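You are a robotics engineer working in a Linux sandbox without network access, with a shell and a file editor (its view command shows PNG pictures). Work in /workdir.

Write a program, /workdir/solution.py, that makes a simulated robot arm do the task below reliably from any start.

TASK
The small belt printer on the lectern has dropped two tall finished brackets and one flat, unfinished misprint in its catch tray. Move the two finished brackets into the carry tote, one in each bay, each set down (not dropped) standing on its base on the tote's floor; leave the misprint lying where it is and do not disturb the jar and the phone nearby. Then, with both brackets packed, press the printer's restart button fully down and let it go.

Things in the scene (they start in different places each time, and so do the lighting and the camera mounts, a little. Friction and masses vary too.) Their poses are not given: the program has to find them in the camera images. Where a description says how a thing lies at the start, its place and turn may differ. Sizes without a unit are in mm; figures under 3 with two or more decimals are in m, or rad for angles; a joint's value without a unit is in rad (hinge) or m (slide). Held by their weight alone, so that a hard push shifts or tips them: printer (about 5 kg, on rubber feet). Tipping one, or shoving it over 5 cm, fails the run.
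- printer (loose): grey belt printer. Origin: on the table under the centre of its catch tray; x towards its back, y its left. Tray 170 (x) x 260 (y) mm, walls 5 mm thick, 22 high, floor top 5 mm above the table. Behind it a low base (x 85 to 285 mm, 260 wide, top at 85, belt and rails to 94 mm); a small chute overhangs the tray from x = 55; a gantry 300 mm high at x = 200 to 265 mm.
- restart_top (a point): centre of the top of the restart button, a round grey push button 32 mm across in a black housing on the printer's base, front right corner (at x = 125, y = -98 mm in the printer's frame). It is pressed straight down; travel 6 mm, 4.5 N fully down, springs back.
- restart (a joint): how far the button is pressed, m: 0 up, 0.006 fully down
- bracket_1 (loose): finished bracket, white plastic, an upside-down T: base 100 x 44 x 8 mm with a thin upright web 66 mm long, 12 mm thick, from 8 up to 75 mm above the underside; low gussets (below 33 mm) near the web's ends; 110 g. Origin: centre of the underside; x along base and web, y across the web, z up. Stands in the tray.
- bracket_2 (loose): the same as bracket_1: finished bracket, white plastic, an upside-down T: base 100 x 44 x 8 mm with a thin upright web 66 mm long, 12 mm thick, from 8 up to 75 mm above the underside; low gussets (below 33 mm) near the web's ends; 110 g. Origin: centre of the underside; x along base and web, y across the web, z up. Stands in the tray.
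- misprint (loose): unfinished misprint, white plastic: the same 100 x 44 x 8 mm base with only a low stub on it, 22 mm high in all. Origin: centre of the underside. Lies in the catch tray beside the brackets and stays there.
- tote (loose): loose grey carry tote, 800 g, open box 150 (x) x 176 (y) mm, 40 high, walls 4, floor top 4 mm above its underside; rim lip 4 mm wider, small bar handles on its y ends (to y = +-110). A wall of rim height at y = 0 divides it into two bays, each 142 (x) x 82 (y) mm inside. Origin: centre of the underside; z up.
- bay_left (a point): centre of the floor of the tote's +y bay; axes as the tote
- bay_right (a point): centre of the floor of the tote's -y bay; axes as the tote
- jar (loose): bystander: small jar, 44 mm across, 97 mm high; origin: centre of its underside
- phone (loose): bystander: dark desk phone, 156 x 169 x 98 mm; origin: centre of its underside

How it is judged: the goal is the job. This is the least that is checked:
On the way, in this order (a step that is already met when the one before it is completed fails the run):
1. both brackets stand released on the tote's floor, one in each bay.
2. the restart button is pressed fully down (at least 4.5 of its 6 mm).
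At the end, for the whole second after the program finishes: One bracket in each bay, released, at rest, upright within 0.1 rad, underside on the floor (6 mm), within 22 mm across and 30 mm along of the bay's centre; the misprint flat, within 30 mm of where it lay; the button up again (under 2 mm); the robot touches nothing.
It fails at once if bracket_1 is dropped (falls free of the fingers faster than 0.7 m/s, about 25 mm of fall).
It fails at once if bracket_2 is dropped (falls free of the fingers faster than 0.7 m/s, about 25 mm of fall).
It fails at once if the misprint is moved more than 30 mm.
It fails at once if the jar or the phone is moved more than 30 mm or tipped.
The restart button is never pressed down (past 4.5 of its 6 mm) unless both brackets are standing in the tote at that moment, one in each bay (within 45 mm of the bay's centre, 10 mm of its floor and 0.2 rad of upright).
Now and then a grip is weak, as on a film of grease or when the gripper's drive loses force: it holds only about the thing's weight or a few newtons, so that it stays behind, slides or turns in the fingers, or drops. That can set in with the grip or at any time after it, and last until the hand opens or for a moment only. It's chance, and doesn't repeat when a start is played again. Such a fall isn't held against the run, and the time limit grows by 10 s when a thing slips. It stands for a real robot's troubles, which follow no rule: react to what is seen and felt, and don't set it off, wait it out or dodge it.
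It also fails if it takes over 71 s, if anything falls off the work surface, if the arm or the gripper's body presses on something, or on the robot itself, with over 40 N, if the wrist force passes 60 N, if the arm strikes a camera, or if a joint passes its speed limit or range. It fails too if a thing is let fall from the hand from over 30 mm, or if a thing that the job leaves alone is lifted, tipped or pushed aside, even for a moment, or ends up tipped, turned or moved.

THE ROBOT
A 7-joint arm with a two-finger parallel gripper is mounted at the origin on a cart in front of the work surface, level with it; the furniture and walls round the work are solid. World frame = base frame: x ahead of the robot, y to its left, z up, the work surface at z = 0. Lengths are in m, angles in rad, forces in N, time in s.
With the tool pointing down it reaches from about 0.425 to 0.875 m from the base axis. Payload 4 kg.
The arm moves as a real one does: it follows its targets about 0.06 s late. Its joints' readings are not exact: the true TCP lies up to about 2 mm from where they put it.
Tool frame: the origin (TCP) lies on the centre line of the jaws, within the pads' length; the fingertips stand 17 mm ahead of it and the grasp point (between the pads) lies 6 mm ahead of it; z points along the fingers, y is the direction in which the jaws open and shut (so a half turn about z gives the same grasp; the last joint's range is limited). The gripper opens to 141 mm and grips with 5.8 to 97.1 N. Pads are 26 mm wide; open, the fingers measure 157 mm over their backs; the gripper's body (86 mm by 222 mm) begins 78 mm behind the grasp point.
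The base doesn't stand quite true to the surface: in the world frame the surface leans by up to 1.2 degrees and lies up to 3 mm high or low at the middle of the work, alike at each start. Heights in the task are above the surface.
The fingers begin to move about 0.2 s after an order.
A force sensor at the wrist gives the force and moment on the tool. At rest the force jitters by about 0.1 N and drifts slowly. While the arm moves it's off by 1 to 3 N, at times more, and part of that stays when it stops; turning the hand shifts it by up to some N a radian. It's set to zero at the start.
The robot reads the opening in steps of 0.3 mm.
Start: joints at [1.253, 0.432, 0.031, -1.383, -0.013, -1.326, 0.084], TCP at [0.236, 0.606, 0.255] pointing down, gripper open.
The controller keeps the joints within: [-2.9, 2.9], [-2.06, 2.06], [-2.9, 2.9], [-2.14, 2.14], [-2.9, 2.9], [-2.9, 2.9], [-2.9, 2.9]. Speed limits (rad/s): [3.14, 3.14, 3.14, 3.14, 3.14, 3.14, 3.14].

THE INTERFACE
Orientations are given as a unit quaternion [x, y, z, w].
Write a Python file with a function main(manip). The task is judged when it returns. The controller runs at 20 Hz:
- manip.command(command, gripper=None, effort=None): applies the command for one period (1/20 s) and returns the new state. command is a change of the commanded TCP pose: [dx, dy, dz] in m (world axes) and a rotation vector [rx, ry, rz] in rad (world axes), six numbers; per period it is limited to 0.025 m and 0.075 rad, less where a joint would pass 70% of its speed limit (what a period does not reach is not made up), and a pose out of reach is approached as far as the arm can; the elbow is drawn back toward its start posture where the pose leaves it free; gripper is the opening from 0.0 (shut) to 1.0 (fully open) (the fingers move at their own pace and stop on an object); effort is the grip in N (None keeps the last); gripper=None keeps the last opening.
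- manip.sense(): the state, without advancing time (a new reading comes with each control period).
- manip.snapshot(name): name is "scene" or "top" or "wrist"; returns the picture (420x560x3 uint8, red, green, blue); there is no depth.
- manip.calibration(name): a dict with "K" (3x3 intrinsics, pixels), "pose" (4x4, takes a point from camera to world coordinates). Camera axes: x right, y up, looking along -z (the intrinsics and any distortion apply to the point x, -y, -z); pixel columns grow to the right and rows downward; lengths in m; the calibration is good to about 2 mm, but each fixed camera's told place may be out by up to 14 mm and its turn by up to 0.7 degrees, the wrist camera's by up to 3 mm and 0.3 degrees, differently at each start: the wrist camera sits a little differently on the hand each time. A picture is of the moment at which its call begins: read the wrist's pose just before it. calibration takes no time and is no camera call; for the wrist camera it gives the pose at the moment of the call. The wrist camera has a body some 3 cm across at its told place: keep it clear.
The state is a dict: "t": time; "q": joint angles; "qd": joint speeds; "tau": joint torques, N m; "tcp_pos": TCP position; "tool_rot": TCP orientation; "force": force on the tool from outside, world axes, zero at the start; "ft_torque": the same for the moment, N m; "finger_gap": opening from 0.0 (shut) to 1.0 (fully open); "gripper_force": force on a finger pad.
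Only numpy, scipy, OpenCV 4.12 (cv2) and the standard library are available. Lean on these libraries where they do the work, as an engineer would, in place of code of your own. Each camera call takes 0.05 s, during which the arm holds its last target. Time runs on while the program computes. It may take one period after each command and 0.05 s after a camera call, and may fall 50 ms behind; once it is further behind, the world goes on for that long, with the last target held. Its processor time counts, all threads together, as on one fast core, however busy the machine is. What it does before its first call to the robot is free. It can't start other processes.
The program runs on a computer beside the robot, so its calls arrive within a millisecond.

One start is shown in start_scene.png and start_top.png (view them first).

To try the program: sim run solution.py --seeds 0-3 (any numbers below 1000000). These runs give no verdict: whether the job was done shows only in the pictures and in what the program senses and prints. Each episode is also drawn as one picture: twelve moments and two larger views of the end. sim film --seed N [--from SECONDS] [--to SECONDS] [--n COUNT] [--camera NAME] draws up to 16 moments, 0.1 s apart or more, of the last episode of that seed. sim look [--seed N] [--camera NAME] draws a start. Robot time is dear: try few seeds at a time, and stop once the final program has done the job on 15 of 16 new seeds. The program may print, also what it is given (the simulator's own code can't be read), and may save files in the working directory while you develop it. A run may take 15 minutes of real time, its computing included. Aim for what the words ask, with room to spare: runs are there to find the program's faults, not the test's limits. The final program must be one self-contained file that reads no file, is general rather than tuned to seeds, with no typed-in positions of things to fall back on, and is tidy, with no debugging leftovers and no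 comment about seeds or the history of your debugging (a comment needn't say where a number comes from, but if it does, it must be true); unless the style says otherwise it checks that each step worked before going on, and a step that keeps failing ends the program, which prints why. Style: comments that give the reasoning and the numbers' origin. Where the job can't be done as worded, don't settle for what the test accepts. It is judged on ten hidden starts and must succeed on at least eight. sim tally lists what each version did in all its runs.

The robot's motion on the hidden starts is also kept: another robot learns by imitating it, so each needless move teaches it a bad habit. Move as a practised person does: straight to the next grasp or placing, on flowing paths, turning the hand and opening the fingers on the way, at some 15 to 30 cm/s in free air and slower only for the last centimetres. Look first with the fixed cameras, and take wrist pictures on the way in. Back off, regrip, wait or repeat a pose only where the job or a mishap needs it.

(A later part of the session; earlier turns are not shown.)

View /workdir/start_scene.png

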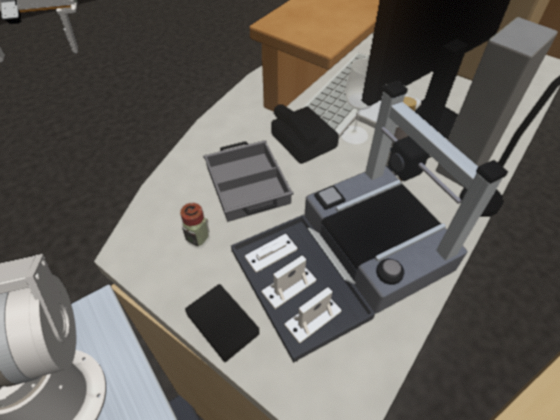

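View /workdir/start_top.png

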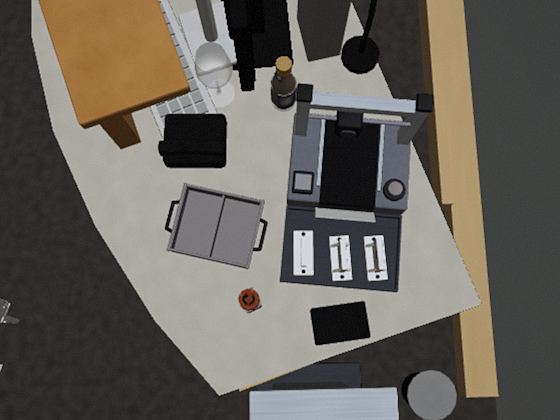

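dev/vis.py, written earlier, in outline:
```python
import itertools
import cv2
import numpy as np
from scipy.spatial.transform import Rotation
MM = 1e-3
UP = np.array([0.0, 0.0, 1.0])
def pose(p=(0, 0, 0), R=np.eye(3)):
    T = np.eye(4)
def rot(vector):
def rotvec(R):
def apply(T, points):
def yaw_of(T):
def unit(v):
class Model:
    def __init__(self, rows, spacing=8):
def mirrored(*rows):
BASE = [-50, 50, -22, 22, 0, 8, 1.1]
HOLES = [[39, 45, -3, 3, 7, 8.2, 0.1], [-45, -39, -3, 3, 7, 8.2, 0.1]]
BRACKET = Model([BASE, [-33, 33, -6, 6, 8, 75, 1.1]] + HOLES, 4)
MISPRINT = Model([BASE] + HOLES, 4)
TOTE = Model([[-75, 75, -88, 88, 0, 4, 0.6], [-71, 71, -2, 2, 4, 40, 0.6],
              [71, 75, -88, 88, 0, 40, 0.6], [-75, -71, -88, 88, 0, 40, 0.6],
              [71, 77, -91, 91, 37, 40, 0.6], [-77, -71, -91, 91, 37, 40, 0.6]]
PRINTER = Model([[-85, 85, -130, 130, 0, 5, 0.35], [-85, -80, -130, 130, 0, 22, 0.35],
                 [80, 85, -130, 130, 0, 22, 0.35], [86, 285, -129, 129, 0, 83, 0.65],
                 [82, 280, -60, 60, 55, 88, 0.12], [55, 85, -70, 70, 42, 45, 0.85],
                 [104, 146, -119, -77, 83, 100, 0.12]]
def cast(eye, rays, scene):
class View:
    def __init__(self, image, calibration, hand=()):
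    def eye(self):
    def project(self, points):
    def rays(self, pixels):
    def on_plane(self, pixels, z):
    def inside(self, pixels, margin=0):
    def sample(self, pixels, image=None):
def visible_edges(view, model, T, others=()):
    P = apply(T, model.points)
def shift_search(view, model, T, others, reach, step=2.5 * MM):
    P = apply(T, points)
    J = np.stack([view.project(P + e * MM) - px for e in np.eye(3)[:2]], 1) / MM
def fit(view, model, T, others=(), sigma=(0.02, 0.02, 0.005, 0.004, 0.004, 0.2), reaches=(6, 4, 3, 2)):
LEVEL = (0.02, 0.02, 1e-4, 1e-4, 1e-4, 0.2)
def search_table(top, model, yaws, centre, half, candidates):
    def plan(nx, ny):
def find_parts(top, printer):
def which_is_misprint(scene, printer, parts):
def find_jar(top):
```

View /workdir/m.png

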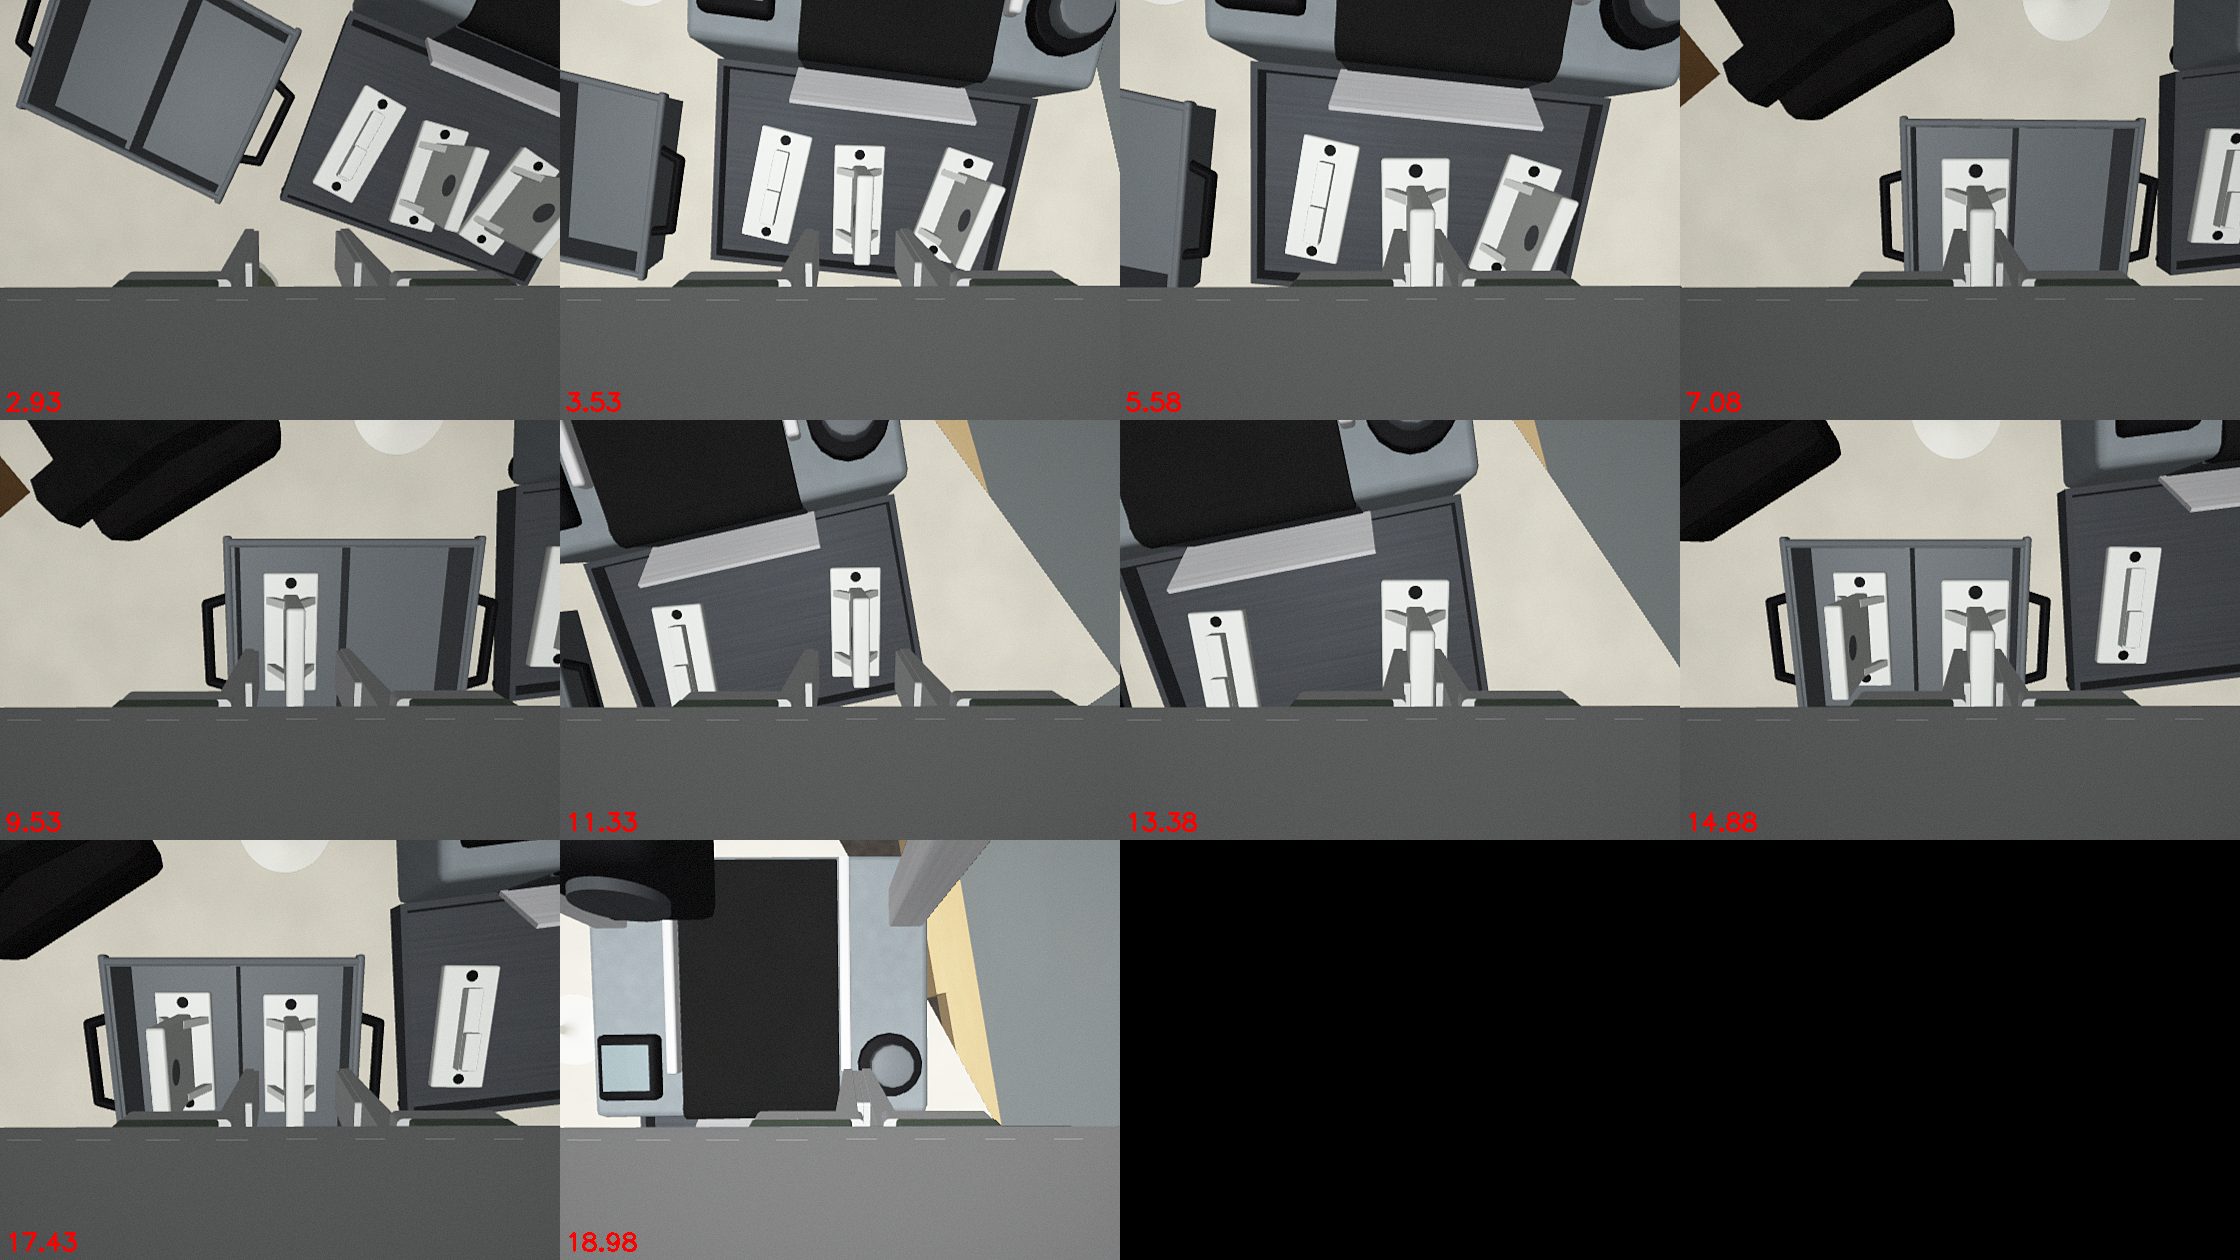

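```bash
cd /workdir; cat > dev/kin.py <<'E'
import sys,pickle; sys.path.insert(0,'dev')
from vis import *
from scipy.optimize import least_squares
np.set_printoptions(precision=4,suppress=True,linewidth=200)
shots,log=pickle.load(open('data/run_15486448.pkl','rb'))
S=[l[2] for l in log[::6]]
Q=np.array([s['q'] for s in S]);print(Q.min(0),Q.max(0))
Ts=[pose(s['tcp_pos'],Rotation.from_quat(s['tool_rot']).as_matrix()) for s in S]
best=[]
for sg in itertools.product((1,-1),repeat=6):
    sg=(1,)+sg
    Rs=[]
    for q in Q[::6]:
        R=np.eye(3)
        for i in range(7): R=R@rot(np.eye(3)[2 if i%2==0 else 1]*q[i]*sg[i])
        Rs.append(R)
    E=Rotation.from_matrix([R.T@T[:3,:3] for R,T in zip(Rs,Ts[::6])])
    best.append(((E*E.mean().inv()).magnitude().mean(),sg,E.mean().as_rotvec()))
best.sort(key=lambda b:b[0]);print(best[:3])
sg=best[0][1];A=[]
for q in Q:
    R=np.eye(3);row=[R]
    for i in range(7):
        R=R@rot(np.eye(3)[2 if i%2==0 else 1]*q[i]*sg[i]);row.append(R)
    A.append(np.hstack([row[0][:,2:],row[1][:,:1],row[2][:,[0,2]],row[3][:,:1],row[4][:,[0,2]],row[5][:,:2],row[6][:,[0,2]]]))
x=np.linalg.lstsq(np.vstack(A),np.concatenate([T[:3,3] for T in Ts]),rcond=None);print(x[0],x[1])
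L,_=pickle.load(open('data/fly0.pkl','rb'))
obs=[]
for i,u in((9,(250+250/4,40+585/4)),(12,(250+245/4,40+692/4))):
    v=View(L[i][3],L[i][2]);s=L[i][1];T=pose(s['tcp_pos'],Rotation.from_quat(s['tool_rot']).as_matrix());v.T=np.linalg.inv(T)@v.T
    for uu in (u,(u[0]-12,u[1]+3),(u[0]-1,u[1]+13)):
        r=v.rays(np.array(uu))[0];print([ (v.eye+r*(y-v.eye[1])/r[1])*1e3 for y in(-.015,0,.015)])
    print('tip',v.project([0,0,.017]))
E
python3 dev/kin.py
```

```text
[-0.154   0.1706 -0.4634 -1.9598 -0.0132 -1.3235 -0.1263] [ 1.2498  0.5549  0.0342 -1.3833  0.2173 -0.7636  0.741 ]
[(np.float64(2.5870024320202137e-16), (1, 1, 1, -1, 1, -1, 1), array([-0.    ,  0.    ,  3.1416])), (np.float64(0.0926931961640366), (1, 1, 1, -1, -1, -1, 1), array([-0.0272, -0.1603, -3.0481])), (np.float64(0.10943505247764536), (1, -1, 1, 1, 1, 1, 1), array([-0.0982, -0.0065,  3.1401]))]
[ 0.239   0.0038  0.0208  0.5637 -0.0328  0.1271  0.4485 -0.0972 -0.0478  0.0094  0.3611] [0.0029]
[array([-28.9556, -15.    , -75.4704]), array([-42.5482,   0.    , -96.4308]), array([ -56.1407,   15.    , -117.3913])]
[array([-52.7403, -15.    , -84.2476]), array([ -65.2678,    0.    , -104.815 ]), array([ -77.7954,   15.    , -125.3824])]
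[array([-29.5587, -15.    , -46.2082]), array([-43.1242,   0.    , -68.4789]), array([-56.6897,  15.    , -90.7496])]
tip [329.1298 221.3585]
[array([-29.1631, -15.    , -72.2822]), array([-42.707 ,   0.    , -96.0529]), array([ -56.2508,   15.    , -119.8236])]
[array([-54.5897, -15.    , -83.3001]), array([ -66.9951,    0.    , -106.5774]), array([ -79.4005,   15.    , -129.8548])]
[array([-29.8393, -15.    , -38.5454]), array([-43.3529,  -0.    , -63.8266]), array([-56.8665,  15.    , -89.1078])]
tip [327.2418 242.3263]
```

```bash
cd /workdir; cat dev/vis.py dev/mot.py > dev/sol0.py; cat > dev/t4.py <<'E'
import sys,pickle; sys.path.insert(0,'dev')
from sol0 import *
np.set_printoptions(precision=1,suppress=True,linewidth=200)
shots,log=pickle.load(open('data/run_15486448.pkl','rb'))
L,_=pickle.load(open('data/fly0.pkl','rb'))
def mk(sh):
    n,s,c,im=sh;v=View(im,c);T=pose(s['tcp_pos'],Rotation.from_quat(s['tool_rot']).as_matrix());v.T[:3,3]+=T[:3,:3]@np.array([1.4,-.4,-.3])*MM;g=s['finger_gap']*70.5
    v.hand=[(Model(mirrored([-15, 15, g - 1, g + 12, -75, 19, np.nan], [-46, 46, 0, 115, -150, -68, np.nan]), 1e3), T)];return v
T0=pose([.5375,.202,0],rot(UP*-.293))
B=[(BRACKET,pose([.5503,.2432,.003],T0[:3,:3])),(BRACKET,pose([.5243,.1617,.003],T0[:3,:3]))]
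V=[(mk(L[i]),[]) for i in(3,5,7)]+[(mk(shots[3]),[]),(mk(shots[7]),B[:1]),(mk(shots[11]),B)]
for h,lx,ly in((40,77,91),(42,77,91),(43,77,91),(42,78,92),(40,79,92),(41,78,92)):
    M=Model([[-75, 75, -88, 88, 0, 4, 0.6], [-71, 71, -2, 2, 4, 40, 0.6],
              [71, 75, -88, 88, 0, 40, 0.6], [-75, -71, -88, 88, 0, 40, 0.6],
              [71, lx, -ly, ly, h-4, h, 0.6], [-lx, -71, -ly, ly, h-4, h, 0.6]]
             + mirrored([-75, 75, 84, 88, 0, 40, 0.6], [-lx, lx, 84, ly, h-4, h, 0.6],
                        [-32, 32, 102, 109, 36, 40, 0.1]), 10)
    print(h,lx,ly,*[np.r_[T[:3,3]*1e3,s*100] for T,s in [fit(v,M,T0,o,sigma=(.02,.02,.02,.004,.004,.2)) for v,o in V]])
E
python3 dev/t4.py
```

```text
40 77 91 [535.9 204.    3.2  92.2] [536.9 203.6   3.6  96.4] [537.2 201.8   8.5  79.5] [537.  200.9   3.8  74.4] [537.1 201.9   3.1  82.9] [537.5 201.9   5.2  81.3]
42 77 91 [535.9 204.    0.9  96.6] [536.9 203.6   2.2  95.6] [537.1 201.6   6.4  87.1] [537.5 200.6   3.9  69.8] [537.1 201.9   1.6  83.1] [537.5 201.9   3.3  90.5]
43 77 91 [535.8 203.9   0.1  97.1] [536.8 203.7   1.8  94.9] [537.1 201.5   5.8  85.6] [537.8 200.3   4.4  71.1] [537.1 202.    0.7  89.1] [537.5 202.    2.6  93.7]
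42 78 92 [536.7 202.9  -1.2  86.7] [536.9 203.6   2.   97.1] [536.5 202.5   5.   92.2] [537.4 201.6   3.3  65.9] [536.1 202.3   0.6  78.8] [536.7 202.2   2.7  95.3]
40 79 92 [537.2 202.6  -0.5  86.2] [536.8 203.6   3.5  86.1] [535.5 202.8   7.3  72.1] [537.5 201.7   5.6  73.1] [537.  201.9   3.   73.7] [535.6 202.4   5.   74. ]
41 78 92 [536.7 202.9  -0.4  90.2] [536.8 203.6   3.   97. ] [536.5 202.5   6.   87.8] [537.3 201.7   3.8  68.1] [536.1 202.3   1.7  77.5] [536.7 202.1   3.8  92.8]
```

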